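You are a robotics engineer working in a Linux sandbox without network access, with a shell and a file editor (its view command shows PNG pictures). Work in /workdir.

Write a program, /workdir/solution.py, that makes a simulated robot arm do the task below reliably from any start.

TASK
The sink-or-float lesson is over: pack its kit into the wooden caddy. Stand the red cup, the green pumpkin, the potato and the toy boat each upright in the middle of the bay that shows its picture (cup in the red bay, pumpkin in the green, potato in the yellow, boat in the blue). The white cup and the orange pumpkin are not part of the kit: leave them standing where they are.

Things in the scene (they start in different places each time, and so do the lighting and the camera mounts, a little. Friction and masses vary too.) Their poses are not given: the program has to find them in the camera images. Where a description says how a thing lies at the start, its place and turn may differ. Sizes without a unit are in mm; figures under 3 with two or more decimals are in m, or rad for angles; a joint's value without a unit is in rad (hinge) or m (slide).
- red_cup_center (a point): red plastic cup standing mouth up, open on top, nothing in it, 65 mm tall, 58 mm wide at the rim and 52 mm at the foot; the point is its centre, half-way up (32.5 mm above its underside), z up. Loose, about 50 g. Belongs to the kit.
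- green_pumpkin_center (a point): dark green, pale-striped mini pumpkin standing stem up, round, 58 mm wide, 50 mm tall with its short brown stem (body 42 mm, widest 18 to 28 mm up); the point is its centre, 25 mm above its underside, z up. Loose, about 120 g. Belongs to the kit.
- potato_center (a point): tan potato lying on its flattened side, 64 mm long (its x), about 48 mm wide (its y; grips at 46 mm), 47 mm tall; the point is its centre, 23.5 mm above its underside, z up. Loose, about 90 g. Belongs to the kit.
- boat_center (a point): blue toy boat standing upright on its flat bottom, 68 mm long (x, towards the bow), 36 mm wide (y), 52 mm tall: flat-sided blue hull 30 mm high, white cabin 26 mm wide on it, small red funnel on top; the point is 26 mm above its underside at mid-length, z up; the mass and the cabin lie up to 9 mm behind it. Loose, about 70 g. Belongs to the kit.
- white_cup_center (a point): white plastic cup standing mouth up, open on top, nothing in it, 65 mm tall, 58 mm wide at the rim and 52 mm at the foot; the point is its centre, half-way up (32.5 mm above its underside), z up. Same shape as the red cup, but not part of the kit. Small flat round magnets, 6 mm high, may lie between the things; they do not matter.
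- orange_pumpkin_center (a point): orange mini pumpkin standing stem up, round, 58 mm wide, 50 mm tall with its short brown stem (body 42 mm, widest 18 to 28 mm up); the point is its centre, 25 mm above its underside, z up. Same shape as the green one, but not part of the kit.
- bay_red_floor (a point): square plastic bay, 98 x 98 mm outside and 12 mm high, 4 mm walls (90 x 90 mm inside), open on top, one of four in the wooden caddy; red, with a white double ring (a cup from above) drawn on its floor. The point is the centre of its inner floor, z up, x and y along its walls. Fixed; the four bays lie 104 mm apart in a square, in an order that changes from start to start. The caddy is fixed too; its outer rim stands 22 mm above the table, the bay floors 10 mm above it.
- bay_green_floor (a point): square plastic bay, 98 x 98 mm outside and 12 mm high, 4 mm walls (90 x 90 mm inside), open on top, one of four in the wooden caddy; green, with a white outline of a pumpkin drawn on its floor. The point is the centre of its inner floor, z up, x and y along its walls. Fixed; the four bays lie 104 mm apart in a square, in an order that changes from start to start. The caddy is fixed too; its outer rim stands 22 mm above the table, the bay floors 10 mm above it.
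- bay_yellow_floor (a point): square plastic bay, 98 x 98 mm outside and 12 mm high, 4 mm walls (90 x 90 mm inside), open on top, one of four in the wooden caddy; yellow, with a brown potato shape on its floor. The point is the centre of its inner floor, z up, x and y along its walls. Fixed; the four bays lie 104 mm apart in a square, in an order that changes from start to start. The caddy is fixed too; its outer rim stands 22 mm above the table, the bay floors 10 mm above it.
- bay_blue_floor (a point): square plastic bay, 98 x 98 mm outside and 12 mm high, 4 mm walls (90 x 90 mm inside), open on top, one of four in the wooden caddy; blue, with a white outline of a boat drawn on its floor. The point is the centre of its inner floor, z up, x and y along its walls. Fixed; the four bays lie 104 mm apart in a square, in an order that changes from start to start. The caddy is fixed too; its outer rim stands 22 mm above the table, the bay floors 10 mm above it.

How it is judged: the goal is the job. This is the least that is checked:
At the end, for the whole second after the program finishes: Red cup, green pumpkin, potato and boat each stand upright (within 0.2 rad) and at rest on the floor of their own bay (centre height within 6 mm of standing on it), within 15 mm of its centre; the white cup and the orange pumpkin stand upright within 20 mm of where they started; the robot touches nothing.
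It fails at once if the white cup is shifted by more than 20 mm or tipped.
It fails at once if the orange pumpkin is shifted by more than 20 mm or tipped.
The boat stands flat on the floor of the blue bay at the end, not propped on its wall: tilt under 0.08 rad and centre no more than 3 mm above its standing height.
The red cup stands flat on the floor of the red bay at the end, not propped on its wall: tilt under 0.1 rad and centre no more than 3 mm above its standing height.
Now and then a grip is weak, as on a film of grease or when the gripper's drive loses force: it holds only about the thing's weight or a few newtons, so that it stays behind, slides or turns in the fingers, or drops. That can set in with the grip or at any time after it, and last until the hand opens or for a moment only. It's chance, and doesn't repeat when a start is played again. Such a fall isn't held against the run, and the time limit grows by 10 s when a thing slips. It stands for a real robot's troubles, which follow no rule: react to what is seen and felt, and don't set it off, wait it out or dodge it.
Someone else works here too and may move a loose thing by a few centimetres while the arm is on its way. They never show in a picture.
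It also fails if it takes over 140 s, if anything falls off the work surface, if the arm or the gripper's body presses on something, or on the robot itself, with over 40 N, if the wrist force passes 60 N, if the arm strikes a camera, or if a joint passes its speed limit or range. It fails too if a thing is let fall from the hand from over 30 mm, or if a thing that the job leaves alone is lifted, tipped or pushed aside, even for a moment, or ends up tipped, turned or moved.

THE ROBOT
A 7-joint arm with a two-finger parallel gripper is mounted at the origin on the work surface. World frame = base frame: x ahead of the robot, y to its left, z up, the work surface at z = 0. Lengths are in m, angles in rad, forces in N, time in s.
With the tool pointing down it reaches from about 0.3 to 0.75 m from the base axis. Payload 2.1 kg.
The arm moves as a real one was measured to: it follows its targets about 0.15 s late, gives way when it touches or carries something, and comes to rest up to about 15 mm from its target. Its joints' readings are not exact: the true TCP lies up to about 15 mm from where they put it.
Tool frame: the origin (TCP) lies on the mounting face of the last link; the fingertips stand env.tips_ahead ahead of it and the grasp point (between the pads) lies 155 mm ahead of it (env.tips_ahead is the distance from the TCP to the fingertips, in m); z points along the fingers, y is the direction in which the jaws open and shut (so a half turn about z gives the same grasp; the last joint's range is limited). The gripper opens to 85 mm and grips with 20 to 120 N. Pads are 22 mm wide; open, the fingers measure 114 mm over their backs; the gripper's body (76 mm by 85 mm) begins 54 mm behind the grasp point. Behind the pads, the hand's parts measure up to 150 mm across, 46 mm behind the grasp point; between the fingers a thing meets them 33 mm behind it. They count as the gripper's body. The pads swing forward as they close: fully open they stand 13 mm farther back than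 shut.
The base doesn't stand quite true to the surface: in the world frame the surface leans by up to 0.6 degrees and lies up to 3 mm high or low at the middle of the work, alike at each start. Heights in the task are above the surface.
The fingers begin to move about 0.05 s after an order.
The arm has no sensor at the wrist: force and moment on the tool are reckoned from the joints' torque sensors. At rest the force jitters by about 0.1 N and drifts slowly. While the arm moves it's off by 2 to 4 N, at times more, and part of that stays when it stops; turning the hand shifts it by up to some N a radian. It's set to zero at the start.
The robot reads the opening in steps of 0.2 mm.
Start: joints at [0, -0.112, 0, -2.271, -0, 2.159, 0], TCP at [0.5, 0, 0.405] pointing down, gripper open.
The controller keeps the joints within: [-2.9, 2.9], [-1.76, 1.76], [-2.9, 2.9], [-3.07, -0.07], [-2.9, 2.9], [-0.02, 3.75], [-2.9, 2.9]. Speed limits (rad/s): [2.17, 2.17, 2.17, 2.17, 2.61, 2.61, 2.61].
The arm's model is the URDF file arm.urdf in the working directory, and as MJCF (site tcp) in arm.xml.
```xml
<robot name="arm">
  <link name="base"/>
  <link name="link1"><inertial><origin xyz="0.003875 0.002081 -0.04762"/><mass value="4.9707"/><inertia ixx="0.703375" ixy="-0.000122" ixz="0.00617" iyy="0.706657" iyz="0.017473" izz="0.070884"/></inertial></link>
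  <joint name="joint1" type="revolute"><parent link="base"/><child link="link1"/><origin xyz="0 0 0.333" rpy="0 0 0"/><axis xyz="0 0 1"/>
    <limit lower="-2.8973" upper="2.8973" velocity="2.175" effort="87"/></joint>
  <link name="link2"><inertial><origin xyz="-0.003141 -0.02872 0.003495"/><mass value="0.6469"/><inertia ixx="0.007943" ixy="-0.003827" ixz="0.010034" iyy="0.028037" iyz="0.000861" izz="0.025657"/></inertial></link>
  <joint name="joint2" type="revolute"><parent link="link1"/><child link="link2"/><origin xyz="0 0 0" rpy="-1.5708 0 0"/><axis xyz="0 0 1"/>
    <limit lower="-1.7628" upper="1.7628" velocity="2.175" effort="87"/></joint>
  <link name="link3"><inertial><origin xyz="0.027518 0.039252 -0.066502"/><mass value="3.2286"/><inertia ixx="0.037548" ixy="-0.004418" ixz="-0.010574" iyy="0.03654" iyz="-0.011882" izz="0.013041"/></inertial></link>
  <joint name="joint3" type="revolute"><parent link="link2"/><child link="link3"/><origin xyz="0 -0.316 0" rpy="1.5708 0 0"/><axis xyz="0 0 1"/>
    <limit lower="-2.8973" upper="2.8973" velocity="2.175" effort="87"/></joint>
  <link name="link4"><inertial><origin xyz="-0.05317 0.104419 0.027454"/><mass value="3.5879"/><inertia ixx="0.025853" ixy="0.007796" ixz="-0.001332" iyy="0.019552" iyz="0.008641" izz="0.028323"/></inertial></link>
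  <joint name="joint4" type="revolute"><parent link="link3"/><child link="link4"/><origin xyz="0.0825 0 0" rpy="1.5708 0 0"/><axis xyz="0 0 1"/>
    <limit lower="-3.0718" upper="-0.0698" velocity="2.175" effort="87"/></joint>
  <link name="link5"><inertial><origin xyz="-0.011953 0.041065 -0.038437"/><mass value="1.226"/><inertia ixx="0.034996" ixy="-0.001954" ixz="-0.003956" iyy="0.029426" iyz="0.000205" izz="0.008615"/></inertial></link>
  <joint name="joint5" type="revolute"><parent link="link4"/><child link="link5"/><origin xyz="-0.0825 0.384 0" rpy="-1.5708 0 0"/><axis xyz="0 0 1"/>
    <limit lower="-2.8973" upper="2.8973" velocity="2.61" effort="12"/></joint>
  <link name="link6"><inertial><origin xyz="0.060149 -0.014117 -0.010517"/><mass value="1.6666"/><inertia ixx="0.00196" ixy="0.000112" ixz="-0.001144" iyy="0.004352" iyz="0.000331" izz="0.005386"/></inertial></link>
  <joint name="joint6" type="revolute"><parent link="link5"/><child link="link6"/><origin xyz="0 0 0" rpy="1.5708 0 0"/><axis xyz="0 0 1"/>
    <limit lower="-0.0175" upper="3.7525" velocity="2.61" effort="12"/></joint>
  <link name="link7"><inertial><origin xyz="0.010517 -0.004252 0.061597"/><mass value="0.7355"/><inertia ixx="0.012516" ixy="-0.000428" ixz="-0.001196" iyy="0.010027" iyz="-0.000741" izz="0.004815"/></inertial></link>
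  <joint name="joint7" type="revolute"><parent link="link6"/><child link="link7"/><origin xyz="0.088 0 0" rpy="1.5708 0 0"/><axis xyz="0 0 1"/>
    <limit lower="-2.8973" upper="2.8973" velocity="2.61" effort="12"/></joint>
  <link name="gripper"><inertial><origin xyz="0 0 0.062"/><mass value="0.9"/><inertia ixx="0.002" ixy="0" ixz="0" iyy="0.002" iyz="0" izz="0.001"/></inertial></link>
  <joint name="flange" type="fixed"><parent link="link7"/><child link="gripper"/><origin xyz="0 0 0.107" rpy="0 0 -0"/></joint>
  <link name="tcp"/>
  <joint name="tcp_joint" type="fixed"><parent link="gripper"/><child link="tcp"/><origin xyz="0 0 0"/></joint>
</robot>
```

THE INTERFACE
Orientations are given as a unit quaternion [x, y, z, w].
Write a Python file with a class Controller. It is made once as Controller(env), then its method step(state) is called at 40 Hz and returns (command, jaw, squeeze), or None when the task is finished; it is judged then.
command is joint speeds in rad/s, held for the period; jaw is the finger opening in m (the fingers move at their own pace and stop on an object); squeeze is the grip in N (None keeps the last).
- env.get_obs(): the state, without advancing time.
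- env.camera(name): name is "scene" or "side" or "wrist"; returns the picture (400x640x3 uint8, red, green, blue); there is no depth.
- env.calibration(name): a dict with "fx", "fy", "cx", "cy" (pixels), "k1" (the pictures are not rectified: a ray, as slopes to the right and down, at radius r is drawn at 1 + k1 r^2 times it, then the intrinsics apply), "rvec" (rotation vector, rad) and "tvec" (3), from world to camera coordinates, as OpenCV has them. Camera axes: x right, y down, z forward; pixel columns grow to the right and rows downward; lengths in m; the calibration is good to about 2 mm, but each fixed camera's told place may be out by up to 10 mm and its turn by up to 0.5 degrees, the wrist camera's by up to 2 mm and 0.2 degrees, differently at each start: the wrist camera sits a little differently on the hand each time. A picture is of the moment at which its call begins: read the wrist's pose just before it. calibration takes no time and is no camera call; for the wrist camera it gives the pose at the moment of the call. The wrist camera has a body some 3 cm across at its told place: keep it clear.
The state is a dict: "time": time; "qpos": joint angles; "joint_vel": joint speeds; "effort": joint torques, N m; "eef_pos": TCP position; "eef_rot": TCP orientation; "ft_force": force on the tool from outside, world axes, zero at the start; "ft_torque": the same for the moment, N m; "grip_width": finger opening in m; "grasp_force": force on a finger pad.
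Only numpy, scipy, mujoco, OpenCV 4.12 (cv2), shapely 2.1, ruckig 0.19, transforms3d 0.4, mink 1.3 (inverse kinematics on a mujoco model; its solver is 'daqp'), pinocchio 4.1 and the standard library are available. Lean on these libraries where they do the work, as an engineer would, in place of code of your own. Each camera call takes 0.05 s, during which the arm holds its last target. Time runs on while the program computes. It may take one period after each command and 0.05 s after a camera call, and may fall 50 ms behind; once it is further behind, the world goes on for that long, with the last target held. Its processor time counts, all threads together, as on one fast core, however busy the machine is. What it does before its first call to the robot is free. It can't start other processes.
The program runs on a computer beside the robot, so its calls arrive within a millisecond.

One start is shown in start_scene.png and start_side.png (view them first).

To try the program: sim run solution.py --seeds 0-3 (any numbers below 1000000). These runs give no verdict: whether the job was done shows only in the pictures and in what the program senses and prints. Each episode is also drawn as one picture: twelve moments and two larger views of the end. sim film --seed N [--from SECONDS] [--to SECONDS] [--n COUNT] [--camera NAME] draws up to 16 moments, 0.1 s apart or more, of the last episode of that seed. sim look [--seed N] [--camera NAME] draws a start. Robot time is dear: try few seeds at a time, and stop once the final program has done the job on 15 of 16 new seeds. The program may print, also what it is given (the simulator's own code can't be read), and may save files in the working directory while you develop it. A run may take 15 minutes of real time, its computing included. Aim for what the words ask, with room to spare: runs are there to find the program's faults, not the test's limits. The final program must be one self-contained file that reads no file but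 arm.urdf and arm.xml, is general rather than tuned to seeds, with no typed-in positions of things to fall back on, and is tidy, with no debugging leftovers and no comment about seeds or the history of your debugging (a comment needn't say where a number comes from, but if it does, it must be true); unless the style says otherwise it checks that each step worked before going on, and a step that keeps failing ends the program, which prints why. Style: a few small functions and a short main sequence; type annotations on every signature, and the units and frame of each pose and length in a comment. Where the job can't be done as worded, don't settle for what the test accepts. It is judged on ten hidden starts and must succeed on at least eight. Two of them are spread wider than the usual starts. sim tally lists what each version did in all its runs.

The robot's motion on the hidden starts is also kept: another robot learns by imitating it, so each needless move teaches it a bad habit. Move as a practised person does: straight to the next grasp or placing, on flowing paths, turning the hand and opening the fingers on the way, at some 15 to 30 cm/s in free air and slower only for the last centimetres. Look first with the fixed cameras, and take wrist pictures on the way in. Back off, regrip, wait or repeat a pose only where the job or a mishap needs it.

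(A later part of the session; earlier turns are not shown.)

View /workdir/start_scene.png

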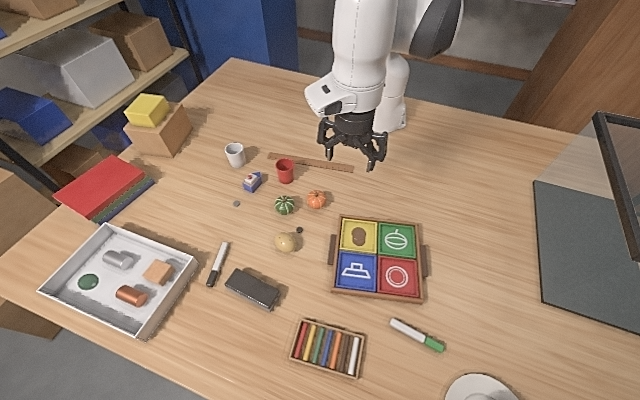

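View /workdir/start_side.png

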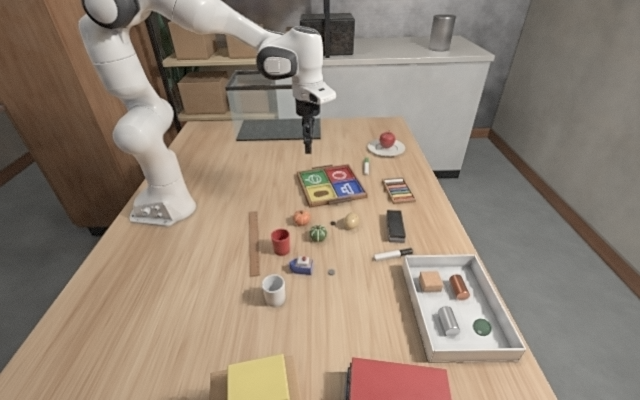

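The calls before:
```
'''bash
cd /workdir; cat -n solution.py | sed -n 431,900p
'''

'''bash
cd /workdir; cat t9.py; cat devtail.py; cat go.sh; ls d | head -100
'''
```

```text
   431	    pose, explained = min(fits, key=lambda f: abs(outline.misfit(f[0]) - np.median(outline.misfit(f[0]))).sum())
   432	    if explained < enough:
   433	        return False
   434	    thing.pose = pose
   435	    return True
   436	
   437	
   438	def find_thing(views: list[View], thing: Thing, caddy: Caddy, others: list[Thing]) -> bool:
   439	    """Search the table for a blob of a thing's colour and size, away from the caddy and the others."""
   440	    height = 0.06 if thing.colour == "white" else thing.height / 2
   441	    alike = [caddy.rim(colour) for colour in BAY_COLOURS] + [t.points() for t in others if t.colour == "white"]
   442	    blobs = []
   443	    for view in views:
   444	        colour = np.clip(view.tan() / 0.05, 0, 1) if thing.colour == "tan" else view.mask(thing.colour)
   445	        if thing.colour == "white":  # grey clutter is duller
   446	            colour = colour * np.clip(1.5 + 2 * view.light, 0, 1)
   447	        seen = view.from_above(colour * (view.hidden(alike) == 0), height)
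   448	        blobs.append((cv2.blur(seen, (11, 11)) - cv2.blur(seen, (25, 25))) * IN_REACH)
   449	    score = 1.2 * blobs[0] + 0.3 * blobs[1] + 0.5 * np.minimum(*blobs)  # the first view is the sharper one
   450	    for other in others:
   451	        score[np.linalg.norm(GRID - other.pose[:2], axis=-1) < 0.045] = 0
   452	    if score.max() < 0.3:
   453	        return False
   454	    thing.pose = np.r_[GRID[np.unravel_index(score.argmax(), score.shape)], caddy.pose[2], 0]
   455	    refine_thing(views[0], thing, alike, 0.001)
   456	    return True
   457	
   458	
   459	def find_clutter(view: View, things: list[Thing], caddy: Caddy) -> shapely.Geometry:
   460	    """Outlines on the table (m) of grey, black or white clutter larger than a magnet."""
   461	    known = [t.points() for t in things] + [caddy.rim(colour) for colour in BAY_COLOURS] + view.hand
   462	    labels, _ = ndimage.label((view.from_above(view.mask("grey") & ~view.silhouettes(known, 0.02), 0.01) > 0.5))
   463	    patches = [GRID[where][labels[where] == i + 1] for i, where in enumerate(ndimage.find_objects(labels))]
   464	    return shapely.union_all([shapely.multipoints(patch).convex_hull for patch in patches if 45 < len(patch) < 900])
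   465	
   466	
   467	def near_marks(view: View, thing: Thing) -> Array:
   468	    """The pixels within 5 mm of a small spot that is redder than what lies round it."""
   469	    scale = view.scale(thing.pose[:3] + (0, 0, thing.height))
   470	    contrast = cv2.morphologyEx(cv2.blur(view.rg - 0.3 * view.light, (3, 3)), cv2.MORPH_TOPHAT, box(0.018 * scale))
   471	    spots = (contrast > (0.07 if thing.colour == "tan" else 0.2)) & (view.rg > -0.05)
   472	    return cv2.dilate(spots.view(np.uint8), box(0.01 * scale))
   473	
   474	
   475	def top_side_up(view: View, thing: Thing) -> bool:
   476	    """Whether a thing's marks show where they would if it stood upright."""
   477	    marks = view.project(posed(np.reshape(thing.marks, (-1, 3)), thing.pose))
   478	    return bool(sample(near_marks(view, thing), marks).all())
   479	
   480	
   481	def spot(view: View, thing: Thing, search: float, turns: Iterable[float] = (0.0,)) -> bool:
   482	    """Find a thing upright within search (m) of its pose by its edges and marks, where its colour is of no help."""
   483	    slopes = np.dstack([cv2.Sobel(layer, -1, *axis, ksize=5, scale=1 / 128)
   484	                        for axis in ((1, 0), (0, 1)) for layer in (view.light, 2 * view.rg, 2 * view.gb)])
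   485	    drawing = cv2.dilate(view.mask("white"), disc(3)) * (thing.colour != "boat")  # white lines on the bay's floor
   486	    slopes[drawing > 0] = 0
   487	    spots, steps = near_marks(view, thing), np.arange(-search, search + 1e-6, 0.001 + search / 60)
   488	    shifts = np.array([(x, y, 0, 0) for x in steps for y in steps])
   489	    middle = posed(thing.crown.mean(0), thing.pose)
   490	    moves = (view.project(middle + shifts[:, :3]) - view.project(middle))[:, None]
   491	    found = []
   492	    for pose in (thing.pose + (0, 0, 0, angle) for angle in turns):
   493	        marked = sample(spots, moves + view.project(posed(np.reshape(thing.marks, (-1, 3)), pose))).all(1)
   494	        ring = shapely.multipoints(view.project(posed(thing.crown, pose))).convex_hull.exterior
   495	        edge = shapely.get_coordinates(ring.interpolate(np.arange(48) / 48, normalized=True))
   496	        tangent = np.roll(edge, -1, 0) - np.roll(edge, 1, 0)
   497	        tx, ty = (tangent / np.linalg.norm(tangent, axis=1, keepdims=True)).T[..., None]
   498	        gx, gy = np.split(sample(slopes, moves[marked] + edge), 2, -1)
   499	        scores = np.zeros(len(shifts))
   500	        scores[marked] = np.clip((abs(gx * ty - gy * tx) - abs(gx * tx + gy * ty)).sum(-1) / 0.05, 0, 1).mean(1)
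   501	        if not thing.marks:  # then its hiding the drawing tells it from an empty bay
   502	            scores -= 3 * sample(drawing, moves + (edge + edge.mean(0)) / 2).mean(1)
   503	        found.append((scores.max(), pose + shifts[scores.argmax()]))
   504	    score, pose = max(found, key=lambda f: f[0])
   505	    thing.dbg=score
   506	    if score < 0.52:
   507	        return False
   508	    thing.pose = pose
   509	    return True
   510	
   511	
   512	# ---------------------------------------------------------------- moving
   513	
   514	# The arm follows its targets like a damped spring with friction; these figures come from a fit to its motion.
   515	JOINT_SPRING = np.array([28.6, 21.5, 35.8, 17.9, 25.0, 17.9, 7.2])  # N m/rad
   516	JOINT_DAMPER = np.array([3.45, 6.0, 3.5, 3.3, 1.65, 0.7, 0.6])  # N m s/rad
   517	JOINT_FRICTION = np.array([0.49, 0.65, 0.42, 0.9, 0.47, 0.57, 0.3])  # N m
   518	TCP_SPRING = np.repeat([690.0, 9.7], 3)[:, None]  # N/m, N m/rad
   519	TCP_DAMPER = np.repeat([25.6, 1.15], 3)[:, None]  # N s/m, N m s/rad
   520	LAG = 0.1  # s by which the joints still trail their plan
   521	JOINT_SPEED = 0.85 * np.array([2.17, 2.17, 2.17, 2.17, 2.61, 2.61, 2.61])  # rad/s
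   522	CREEP = 0.025  # m/s at touchdown
   523	FLAT = [0, 1, 3]  # x, y and yaw in a pose
   524	
   525	
   526	class Glide:
   527	    """Jerk-limited motion of some coordinates towards a goal that may change at any time."""
   528	
   529	    def __init__(self, start: Array, speed: list[float], acceleration: list[float]) -> None:
   530	        self.planner = ruckig.Ruckig(len(start), PERIOD)
   531	        self.given, self.result = ruckig.InputParameter(len(start)), ruckig.OutputParameter(len(start))
   532	        self.given.current_position = start
   533	        self.given.max_velocity, self.given.max_acceleration = speed, acceleration
   534	        self.given.max_jerk = [6 * a for a in acceleration]
   535	        self.given.synchronization = ruckig.Synchronization.Phase
   536	
   537	    def advance(self, goal: Sequence[float], speed: float = 0.0) -> list[float]:
   538	        """The coordinates one period later; they are to pass the goal at the given speed."""
   539	        self.given.target_position, self.given.target_velocity = goal, [speed] * len(goal)
   540	        self.planner.update(self.given, self.result)
   541	        self.result.pass_to_input(self.given)
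   542	        return self.result.new_position
   543	
   544	    def coast(self, speed: float) -> list[float]:
   545	        """The coordinates one period later, when heading for a speed instead of a goal."""
   546	        self.given.control_interface = ruckig.ControlInterface.Velocity
   547	        position = self.advance(self.given.current_position, speed)
   548	        self.given.control_interface = ruckig.ControlInterface.Position
   549	        return position
   550	
   551	
   552	class Arm:
   553	    """Glides the hand towards self.goal, making up for the joints' friction and sag."""
   554	
   555	    def __init__(self) -> None:
   556	        model = mujoco.MjModel.from_xml_path("arm.xml")
   557	        self.kinematics = mink.Configuration(model)
   558	        self.tasks = [mink.FrameTask("tcp", "site", 1.0, 0.5), mink.PostureTask(model, [0, 0, 0.01, 0, 0, 0, 0])]
   559	        self.tasks[1].set_target(np.zeros(7))
   560	        self.limits = [mink.ConfigurationLimit(model, min_distance_from_limits=0.1)]
   561	        self.state: dict[str, Any] = {}
   562	        self.opening = MAX_OPENING  # m
   563	        self.touching = False  # the trim is frozen meanwhile
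   564	        self.direction = np.zeros(7)  # the way each joint last moved, -1 to 1
   565	        self.speeds, self.trim = np.zeros(7), np.zeros(7)  # rad/s, rad
   566	        self.forces: deque[float] = deque(maxlen=12)  # N, upward
   567	
   568	    def start(self) -> None:
   569	        """Take over from where the arm stands."""
   570	        self.clock, self.target = self.state["time"], np.array(self.state["qpos"])
   571	        self.kinematics.update(self.target)
   572	        self.history = deque([(self.clock, self.kinematics.q)], 20)  # s, planned joint angles
   573	        self.planned, self.goal = self.pose(), self.pose()
   574	        self.across = Glide(self.planned[FLAT], [0.26, 0.26, 1.3], [0.8, 0.8, 4.0])
   575	        self.upward = Glide(self.planned[2:3], [0.22], [0.8])
   576	
   577	    def pose(self) -> Array:
   578	        """The hand's pose by the joints' readings."""
   579	        tool = Rotation.from_quat(self.state["eef_rot"]).as_matrix()
   580	        return np.r_[self.state["eef_pos"] + GRASP_AHEAD * tool[:, 2], np.arctan2(tool[1, 0], tool[0, 0])]
   581	
   582	    def gap(self, goal: Array) -> float:
   583	        """How far (m) the planned motion still is from a hand pose, seen from above; turning counts too."""
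   584	        return apart(self.planned, goal) + 0.05 * abs(self.planned[3] - goal[3])
   585	
   586	    def bump(self) -> float:
   587	        """By how much (N) the upward force on the tool exceeds that of a moment ago."""
   588	        return self.state["ft_force"][2] - np.median(self.forces) if self.forces else 0.0
   589	
   590	    def halt(self) -> None:
   591	        """Make for the nearest place at which the hand can stop travelling without turning back."""
   592	        self.goal[FLAT] = self.planned[FLAT] + 0.27 * np.array(self.across.given.current_velocity)
   593	
   594	    def tick(self, landing: bool = False) -> Command:
   595	        """The command for the next period. When landing, the hand slows to a creep at the goal's z and sinks on."""
   596	        self.forces.append(self.state["ft_force"][2])
   597	        self.clock = max(self.clock, self.state["time"] - 2 * PERIOD)
   598	        if self.state["time"] - self.clock > PERIOD / 2:  # make up for the time a picture took
   599	            self.plan(landing)
   600	        command = (self.plan(landing) + self.feedback() - self.target) / PERIOD
   601	        command /= max(1.0, np.max(abs(command) / JOINT_SPEED))
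   602	        self.target = self.target + command * PERIOD
   603	        return command, self.opening, SQUEEZE
   604	
   605	    def plan(self, landing: bool) -> Array:
   606	        """Advance the planned motion by a period. Returns the joint targets (rad) that bring it about."""
   607	        self.planned[FLAT] = self.across.advance(self.goal[FLAT])
   608	        if landing and self.planned[2] < self.goal[2] + 0.002:
   609	            self.planned[2:3] = self.upward.coast(-CREEP)
   610	        else:
   611	            self.planned[2:3] = self.upward.advance(self.goal[2:3], -CREEP * landing)
   612	        tool = mink.SO3.from_matrix(turn(self.planned[3]) @ np.diag([1.0, -1.0, -1.0]))
   613	        self.tasks[0].set_target(mink.SE3.from_rotation_and_translation(tool, self.planned[:3] + (0, 0, GRASP_AHEAD)))
   614	        speeds = mink.solve_ik(self.kinematics, self.tasks, PERIOD, "daqp", 1e-5, limits=self.limits)
   615	        self.kinematics.integrate_inplace(speeds, PERIOD)
   616	        self.clock += PERIOD
   617	        self.history.append((self.clock, self.kinematics.q))
   618	        return self.kinematics.q + self.feedforward(speeds)
   619	
   620	    def feedforward(self, speeds: Array) -> Array:
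   621	        """How far (rad) the targets must lead to bring the joints to the planned speeds (rad/s)."""
   622	        jacobian = self.kinematics.get_frame_jacobian("tcp", "site")
   623	        spring = jacobian.T @ (TCP_SPRING * jacobian) + np.diag(JOINT_SPRING)
   624	        damper = jacobian.T @ (TCP_DAMPER * jacobian) + np.diag(JOINT_DAMPER)
   625	        self.direction += (np.sign(speeds) - self.direction) * np.minimum(abs(speeds) * PERIOD / 0.001, 0.3)
   626	        inertial = self.kinematics.get_inertia_matrix() @ (speeds - self.speeds) / PERIOD
   627	        self.speeds = speeds
   628	        return np.linalg.solve(spring, JOINT_FRICTION * self.direction + damper @ speeds + inertial)
   629	
   630	    def feedback(self) -> Array:
   631	        """A gentle correction (rad) for what the joints have missed of their plan."""
   632	        times, angles = map(np.array, zip(*self.history))
   633	        error = np.array([np.interp(self.state["time"] - LAG, times, a) for a in angles.T]) - self.state["qpos"]
   634	        if not self.touching:
   635	            self.trim = np.clip(self.trim + 0.8 * PERIOD * error, -0.03, 0.03)
   636	        return self.trim + 0.2 * error
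   637	
   638	    def wait(self, duration: float) -> Steps:
   639	        """Carry on towards the goal for a time (s)."""
   640	        for _ in range(round(duration / PERIOD)):
   641	            yield self.tick()
   642	
   643	
   644	def patience(what: str) -> Iterator[int]:
   645	    """Count the periods of a move, and give up if it takes far too long."""
   646	    yield from range(round(10 / PERIOD))
   647	    raise Failure(f"the arm does not manage to {what}")
   648	
   649	
   650	# ---------------------------------------------------------------- planning
   651	
   652	
   653	@dataclass
   654	class Grasp:
   655	    """A way to take hold of a thing."""
   656	
   657	    hand: Array  # hand pose
   658	    opening: float  # m, on the way in
   659	    cost: float  # about 1 for a radian of turning, or for a gap of only 10 mm beside a finger
   660	
   661	
   662	def clearance(hand: Array, opening: float, obstacles: list[Obstacle]) -> float:
   663	    """Least gap (m) between obstacles and the fingers at a hand pose; negative if they overlap."""
   664	    gaps = [0.1]
   665	    for outline, top in obstacles:
   666	        rise = max(top - hand[2], 0)  # the hand is wider further up
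   667	        size = (0.011 + 0.2 * rise, opening / 2 + 0.0145 + 0.55 * max(rise - 0.01, 0), 0)
   668	        fingers = shapely.Polygon(posed(SQUARE * size, hand)[:, :2])
   669	        if top > hand[2] - TIPS_AHEAD:
   670	            gaps.append(fingers.distance(outline) or -np.sqrt(fingers.intersection(outline).area))
   671	    return min(gaps)
   672	
   673	
   674	def plan_grasp(thing: Thing, obstacles: list[Obstacle], yaw: float, committed: bool = False) -> Grasp:
   675	    """The grasp with room for the fingers that needs least turning from a yaw, the more so once committed to it."""
   676	    point = posed(np.array(thing.hold), thing.pose)
   677	    near = [o for o in obstacles if o[0].distance(shapely.Point(point[:2])) < 0.11]
   678	    if thing.oblong:
   679	        yaws = thing.pose[3] % np.pi - np.pi * np.arange(2)
   680	    else:
   681	        yaws = yaw + np.pi / 12 * np.arange(-8, 9)
   682	    grasps = []
   683	    for option, slack in itertools.product(yaws[abs(yaws) < (2.1 if committed else 1.7)], (0.024, 0.014)):
   684	        hand, opening = np.r_[point, option], thing.width + slack
   685	        tight = max(0.0, 2 - clearance(hand, opening, near) / 0.01) ** 2 + 1.2 * (slack < 0.02)
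   686	        grasps.append(Grasp(hand, opening, (6 if committed else 1) * abs(option - yaw) + 0.2 * abs(option) + tight))
   687	    return min(grasps, key=lambda grasp: grasp.cost)
   688	
   689	
   690	def skyline(start: Array, end: Array, obstacles: list[Obstacle], table: float) -> float:
   691	    """z (m) of the highest obstacle near the straight way between two places, or else that of the table."""
   692	    way = shapely.LineString([start[:2], end[:2]])
   693	    return max((top for outline, top in obstacles if way.distance(outline) < 0.072), default=table)
   694	
   695	
   696	class Scene:
   697	    """What is known of the table and the things on it, in the frame in which the wrist camera sees them."""
   698	
   699	    def __init__(self, fixed: list[View], wrist: View) -> None:
   700	        self.caddy, self.things = find_caddy(fixed), make_things()
   701	        for i, thing in enumerate(self.things):
   702	            if not find_thing(fixed, thing, self.caddy, self.things[:i]):
   703	                raise Failure(f"the {thing.name} is not in sight")
   704	        clutter, before = find_clutter(fixed[0], self.things, self.caddy), self.caddy.pose
   705	        refine_caddy(wrist, self.caddy, [t.points() for t in self.things], 0.005)
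   706	        self.heights = [self.caddy.pose[:3]]  # m: points of the table
   707	        yaw = self.caddy.pose[3] - before[3]
   708	        self.shift = np.r_[self.caddy.pose[:3] - turn(yaw) @ before[:3], yaw]  # pose of the fixed cameras' frame
   709	        self.clutter = shapely.transform(clutter, lambda xy: xy @ turn(yaw)[:2, :2].T + self.shift[:2])
   710	        for thing in self.things:
   711	            self.adopt(thing)
   712	            self.update(wrist, thing)
   713	
   714	    def adopt(self, thing: Thing) -> None:
   715	        """Bring a pose found with the fixed cameras into the wrist camera's frame."""
   716	        thing.pose = np.r_[posed(thing.pose[:3], self.shift)[:2], self.table(thing.pose), thing.pose[3] + self.shift[3]]
   717	
   718	    def table(self, place: Array) -> float:
   719	        """z (m) of the table at a place, going mostly by the heights seen near it."""
   720	        weights = [1 / (0.12**2 + apart(point, place) ** 2) for point in self.heights]
   721	        return float(np.average([point[2] for point in self.heights], weights=weights))
   722	
   723	    def ground(self, pose: Array) -> Array:
   724	        """A pose put down on the table, or on the bay's floor if it is over the caddy."""
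   725	        return np.r_[pose[:2], self.table(pose) + BAY_FLOOR * self.caddy.holds(pose), pose[3]]
   726	
   727	    def off_centre(self, thing: Thing) -> float:
   728	        """Distance (m) of a thing from the middle of its bay."""
   729	        return apart(thing.pose, self.caddy.floor(thing.bay))
   730	
   731	    def update(self, view: View, thing: Thing, gauge: bool = False, search: float = 0.07) -> bool:
   732	        """Correct a thing's pose from a wrist picture; to gauge is to learn the table's height from its size."""
   733	        thing.pose = self.ground(thing.pose)
   734	        if not view.shows(thing.pose[:3]):
   735	            return False
   736	        alike = [self.caddy.rim(thing.bay)] if thing.bay else []
   737	        alike += [t.points() for t in self.things if {thing.colour, t.colour} == {"boat", "white"}]
   738	        if not refine_thing(view, thing, alike, 0.003 if gauge else 0.0005, search):
   739	            return False
   740	        if gauge and not self.caddy.holds(thing.pose):
   741	            self.heights.append(thing.pose[:3])
   742	        thing.pose = self.ground(thing.pose)
   743	        return True
   744	
   745	    def update_caddy(self, view: View) -> bool:
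   746	        """Correct the caddy's pose from a wrist picture."""
   747	        if not refine_caddy(view, self.caddy, [t.points() for t in self.things], 0.001):
   748	            return False
   749	        self.heights.append(self.caddy.pose[:3].copy())
   750	        self.caddy.pose[2] = self.table(self.caddy.pose)
   751	        return True
   752	
   753	    def obstacles(self, thing: Thing) -> list[Obstacle]:
   754	        """All but one thing."""
   755	        table = self.caddy.pose[2]
   756	        others = [(t.footprint(), t.pose[2] + t.height) for t in self.things if t is not thing]
   757	        return others + [(self.caddy.footprint(), table + CADDY_RIM), (self.clutter, table + 0.025)]
   758	
   759	    def next_thing(self, yaw: float, done: Thing | None = None) -> Thing | None:
   760	        """The thing to fetch next, for a hand at a yaw: tight and far grasps are left for later."""
   761	        def effort(thing: Thing) -> float:
   762	            return plan_grasp(thing, self.obstacles(thing), yaw).cost + 6 * apart(thing.pose, self.caddy.pose)
   763	
   764	        return min((t for t in self.things if t.bay and not t.packed and t is not done), key=effort, default=None)
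   765	
   766	
   767	# ---------------------------------------------------------------- the job
   768	
   769	
   770	class Controller:
   771	    """Looks the table over, then packs the kit one thing after another."""
   772	
   773	    def __init__(self, env: Any) -> None:
   774	        self.env, self.arm = env, Arm()
   775	        self.steps = self.run()
   776	
   777	    def step(self, state: dict[str, Any]) -> Command | None:
   778	        """The next command, or None when the program has ended."""
   779	        self.arm.state = state
   780	        return next(self.steps, None)
   781	
   782	    def run(self) -> Steps:
   783	        """The main sequence."""
   784	        self.arm.start()
   785	        try:
   786	            self.scene = Scene([self.look("scene"), self.look("side")], self.look())
   787	            thing = self.scene.next_thing(self.arm.planned[3])
   788	            while thing:
   789	                try:
   790	                    yield from self.reach_for(thing)
   791	                    in_hand = yield from self.grip(thing)
   792	                    goal = yield from self.carry(thing, in_hand)
   793	                    yield from self.set_down(thing, in_hand, goal)
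   794	                    following = self.scene.next_thing(self.arm.planned[3], thing)
   795	                    yield from self.withdraw(thing, following)
   796	                    thing = following
   797	                except Mishap as mishap:
   798	                    yield from self.recover(thing, mishap)
   799	                    thing = self.scene.next_thing(self.arm.planned[3]) if thing.packed else thing
   800	            yield from self.arm.wait(0.25)
   801	            print("The kit is packed.")
   802	        except Failure as failure:
   803	            print(f"Stopped: {failure}.")
   804	
   805	    def look(self, camera: str = "wrist") -> View:
   806	        """Take a picture."""
   807	        state, calibration = self.env.get_obs(), self.env.calibration(camera)
   808	        return View(self.env.camera(camera), calibration, hand_parts(state), camera == "wrist")
   809	
   810	    def reach_for(self, thing: Thing) -> Steps:
   811	        """Glide over to a thing and lower the open fingers round it, correcting by wrist pictures on the way."""
   812	        arm, scene = self.arm, self.scene
   813	        grasp = plan_grasp(thing, scene.obstacles(thing), arm.planned[3])
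   814	        looks = deque([(0.075, 0.2), (0.02, 0.15), (0.02, HOVER + 0.005)])  # m: distance and height to look from
   815	        dipping = False
   816	        for _ in patience(f"reach the {thing.name}"):
   817	            hand = arm.pose()
   818	            if looks and apart(hand, grasp.hand) < looks[0][0] and hand[2] - thing.pose[2] < looks[0][1]:
   819	                looks.popleft()
   820	                self.sight(thing, overhead=len(looks) < 2, neighbours=bool(looks))
   821	                grasp = plan_grasp(thing, scene.obstacles(thing), grasp.hand[3], committed=True)
   822	            gap = arm.gap(grasp.hand)
   823	            if not looks and gap < 0.001 and hand[2] < grasp.hand[2] + 0.004:
   824	                return
   825	            if arm.bump() > 8 and hand[2] > grasp.hand[2] + 0.008:
   826	                raise Mishap(f"a finger met something on the way down to the {thing.name}")
   827	            dipping = len(looks) < 2 and gap < (0.016 if dipping else 0.009)
   828	            arm.goal, arm.opening = grasp.hand.copy(), grasp.opening
   829	            if not dipping:
   830	                arm.goal[2] = thing.pose[2] + (CRUISE if gap > 0.045 else HOVER)
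   831	            yield arm.tick()
   832	
   833	    def sight(self, thing: Thing, overhead: bool, neighbours: bool) -> None:
   834	        """Take a wrist picture on the way to a thing. From overhead it has to show the thing upright."""
   835	        scene, view = self.scene, self.look()
   836	        if scene.off_centre(thing) < 0.05:
   837	            seen = spot(view, thing, 0.012)
   838	        else:
   839	            seen = scene.update(view, thing, gauge=overhead) and (not thing.mishaps or top_side_up(view, thing))
   840	        if overhead and not seen:
   841	            raise Mishap(f"the {thing.name} is not standing upright under the hand")
   842	        for other in scene.things:
   843	            if neighbours and other is not thing and not other.packed and apart(other.pose, thing.pose) < 0.14:
   844	                scene.update(view, other)
   845	
   846	    def grip(self, thing: Thing) -> Steps:
   847	        """Close the fingers, afresh if the grip feels weak. Returns the thing's pose in the hand's frame."""
   848	        arm = self.arm
   849	        for _ in range(2):
   850	            arm.opening, arm.touching = 0.0, True
   851	            for _ in range(round(0.55 / PERIOD)):
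   852	                yield arm.tick()
   853	                if arm.state["grasp_force"] > SQUEEZE / 2:
   854	                    break
   855	            hand, fits, arm.touching = arm.pose(), abs(arm.state["grip_width"] - thing.width) < 0.006, False
   856	            if fits and arm.state["grasp_force"] > SQUEEZE / 4:
   857	                along, _, below = (thing.pose[:3] - hand[:3]) @ turn(hand[3])
   858	                return np.array([along, 0, below, np.pi * round((thing.pose[3] - hand[3]) / np.pi)])
   859	            arm.opening = min(max(thing.width, arm.state["grip_width"]) + 0.016, MAX_OPENING)
   860	            yield from arm.wait(0.3)
   861	            if not fits:
   862	                break
   863	        raise Mishap(f"the fingers got no firm hold of the {thing.name}")
   864	
   865	    def follow(self, thing: Thing, in_hand: Array) -> Array:
   866	        """Check that the thing is still between the fingers, and note where it is. Returns the hand's pose."""
   867	        if self.arm.state["grip_width"] < thing.width - 0.008:
   868	            self.arm.opening = thing.width + 0.024
   869	            raise Mishap(f"the {thing.name} slipped out of the fingers")
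   870	        hand = self.arm.pose()
   871	        thing.pose = np.r_[posed(in_hand[:3], hand), hand[3] + in_hand[3]]
   872	        return hand
   873	
   874	    def carry(self, thing: Thing, in_hand: Array) -> Steps:
   875	        """Arc over the obstacles to the thing's bay. Returns the hand pose at which the thing will stand in it."""
   876	        arm, scene, obstacles = self.arm, self.scene, self.scene.obstacles(thing)
   877	        yaw, start = arm.planned[3], thing.pose
   878	        if thing.oblong:  # square it with the bay's walls
   879	            yaw = min(scene.caddy.pose[3] + np.pi / 2 * np.arange(-1, 2), key=lambda option: abs(option - yaw))
   880	        peak = skyline(start, scene.caddy.floor(thing.bay), obstacles, start[2])
   881	        looks, under_way = deque([0.045, 0.015]), False  # m: distances to look from, until the caddy is seen
   882	        for _ in patience(f"carry the {thing.name}"):
   883	            hand = self.follow(thing, in_hand)
   884	            goal = np.r_[scene.caddy.floor(thing.bay) - turn(yaw) @ in_hand[:3], yaw]
   885	            if not looks and arm.gap(goal) < 0.02:
   886	                return goal
   887	            if looks and under_way and apart(hand, goal) < looks[0]:
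   888	                looks.popleft()
   889	                if scene.update_caddy(self.look()):
   890	                    looks.clear()
   891	            ahead = hand + (goal - hand) * 0.04 / max(apart(hand, goal), 0.04)
   892	            underside = arm.planned[2] + in_hand[2]
   893	            under_way |= underside > max(start[2] + 0.008, skyline(hand, ahead, obstacles, start[2]) - 0.025)
   894	            if under_way:
   895	                arm.goal = goal
   896	            slope = min(peak, scene.caddy.pose[2] + 0.4 * apart(arm.planned, goal))
   897	            arm.goal[2] = max(skyline(hand, goal, obstacles, start[2]), slope) + 0.025 - in_hand[2]
   898	            yield arm.tick()
   899	
   900	    def set_down(self, thing: Thing, in_hand: Array, goal: Array) -> Steps:
```

```text
import pickle,glob,sys,re
src=open('solution.py').read().replace("    if score.max() < 0.3:","    c=np.unravel_index(score.argmax(), score.shape);thing.sc=score.max(),(score*(np.linalg.norm(GRID-GRID[c],axis=-1)>.06)).max()\n    if score.max() < 0.05:").replace("    refine_thing(views[0], thing, alike, 0.001)","    thing.ok=refine_thing(views[0], thing, alike, 0.001)")
exec(src)
np.set_printoptions(precision=1,suppress=True,linewidth=200)
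def draw(im,v,P,c=(0,255,0),k=1):
    cv2.polylines(im,[cv2.convexHull((((v.project(P)+.5)*k-.5)*16).astype('i4'))],True,c,1,cv2.LINE_AA,4)
A=[];POS=[]
for f in sorted(glob.glob('d/s_*.pkl')):
    d=pickle.load(open(f,'rb'));vs=[View(d[c],d[c+'_cal'],hand_parts(d['obs']),c=='wrist') for c in('scene','side','wrist')]
    cad=find_caddy(vs[:2]);T=make_things();[find_thing(vs[:2],x,cad,T[:i]) for i,x in enumerate(T)];s=''
    for v in vs[:2]:
        core=v.silhouettes([posed((POTATO-[0,0,.0235])*.6+[0,0,.0235],T[5].pose)],0)>0;ring=v.silhouettes([T[5].points()],.03)>v.silhouettes([T[5].points()],.008)
        s+=str(np.array([np.median(c[core])-np.median(c[ring]) for c in(v.rg,v.gb,v.sallow)])*100)
    print(f[4:7],' '.join('%s%s %.1f/%.1f'%(x.colour[:2],'' if getattr(x,'ok',0) else '!',*x.sc) for x in T))
    im=d['scene'][...,::-1].copy();POS.append([t.pose for t in T]+[cad.pose])
    for P in [x.points() for x in T]+[cad.rim(c) for c in cad.bays]:draw(im,vs[0],P)
    A.append(cv2.putText(im[120:330,150:470].copy(),f[4:7],(2,14),0,.5,0))
A+=[A[0]*0]*(-len(A)%6);cv2.imwrite('pics/z.png',np.vstack([np.hstack(A[i:i+6]) for i in range(0,len(A),6)]))
POS=np.array(POS);print(POS.min(0)*1e3,POS.max(0)*1e3)

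import pickle as _p, time as _t
np.set_printoptions(suppress=True,precision=1)
class _Env:
    def __init__(s,env): s.e=env; s.f=None; s.tips_ahead=env.tips_ahead
    def get_obs(s): return s.e.get_obs()
    def calibration(s,n): return s.e.calibration(n)
    def camera(s,n):
        o=s.e.get_obs();c=s.e.calibration(n);im=s.e.camera(n);sc=getattr(s.c,'scene',None)
        s.put(('pic',n,o,c,im,[(t.name,t.pose.copy(),t.packed) for t in sc.things] if sc else [],sc and dict(sc.caddy.__dict__)));return im
    def put(s,x):
        if s.f is None:
            i=int(s.e.calibration('scene')['tvec'][2]*1e7)%100000;print('ID',i);s.f=open(f'd/r{i}.pkl','wb')
        _p.dump(x,s.f);s.f.flush()
_C=Controller
class Controller(_C):
    def __init__(s,env):
        e=_Env(env);e.c=s;super().__init__(e)
    def step(s,st):
        t=_t.process_time();r=super().step(st);s.env.put(('st',st,s.arm.planned.copy(),s.arm.opening,_t.process_time()-t));return r
    def grip(s,t):
        s.note='%s clr %.0f'%(t.name,1e3*clearance(s.arm.pose(),s.arm.state['grip_width'],s.scene.obstacles(t)));r=yield from super().grip(t);s.note+=' inhand %s yaw %.2f'%(r[[0,2]]*1e3,s.arm.planned[3]);return r
    def set_down(s,t,i,g):
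        g=g.copy();yield from super().set_down(t,i,g);s.note+=' dz %.1f'%((s.arm.goal[2]-g[2])*1e3)
    def withdraw(s,t,f):
        yield from super().withdraw(t,f);print('%.1f'%s.arm.state['time'],s.note,'off %.1f'%(1e3*s.scene.off_centre(t)))
#!/bin/bash
cd /workdir; cat ${SRC:-solution.py} devtail.py > dev.py; sim run dev.py --seeds $1 > out.txt; cat out.txt
python - <<'P'
import re,os
for l in open('out.txt'):
    if m:=re.match(r'seed (\d+):',l): s=m[1]
    if m:=re.match(r'\s*ID (\d+)',l): os.replace(f'd/r{m[1]}.pkl',f'd/run_{s}.pkl')
P
dyn35278.pkl
dyn98046.pkl
run_0.pkl
run_1.pkl
run_10.pkl
run_11.pkl
run_12.pkl
run_13.pkl
run_14.pkl
run_15.pkl
run_16.pkl
run_17.pkl
run_18.pkl
run_19.pkl
run_2.pkl
run_20.pkl
run_3.pkl
run_4.pkl
run_5.pkl
run_6.pkl
run_7.pkl
run_8.pkl
run_9.pkl
s_000.pkl
s_001.pkl
s_002.pkl
s_003.pkl
s_004.pkl
s_005.pkl
s_006.pkl
s_007.pkl
s_008.pkl
s_009.pkl
s_010.pkl
s_011.pkl
s_012.pkl
s_013.pkl
s_014.pkl
s_015.pkl
s_016.pkl
s_017.pkl
s_018.pkl
s_019.pkl
s_020.pkl
s_100.pkl
s_101.pkl
s_102.pkl
s_103.pkl
s_104.pkl
s_105.pkl
s_106.pkl
s_107.pkl
s_108.pkl
s_109.pkl
s_110.pkl
s_111.pkl
s_112.pkl
s_113.pkl
s_114.pkl
s_115.pkl
s_116.pkl
s_117.pkl
s_118.pkl
s_119.pkl
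s_120.pkl
s_121.pkl
s_122.pkl
s_123.pkl
s_124.pkl
s_125.pkl
s_126.pkl
s_127.pkl
s_128.pkl
s_129.pkl
s_130.pkl
s_131.pkl
s_132.pkl
s_133.pkl
s_134.pkl
s_135.pkl
s_136.pkl
s_137.pkl
s_138.pkl
s_139.pkl
sur.npy
```

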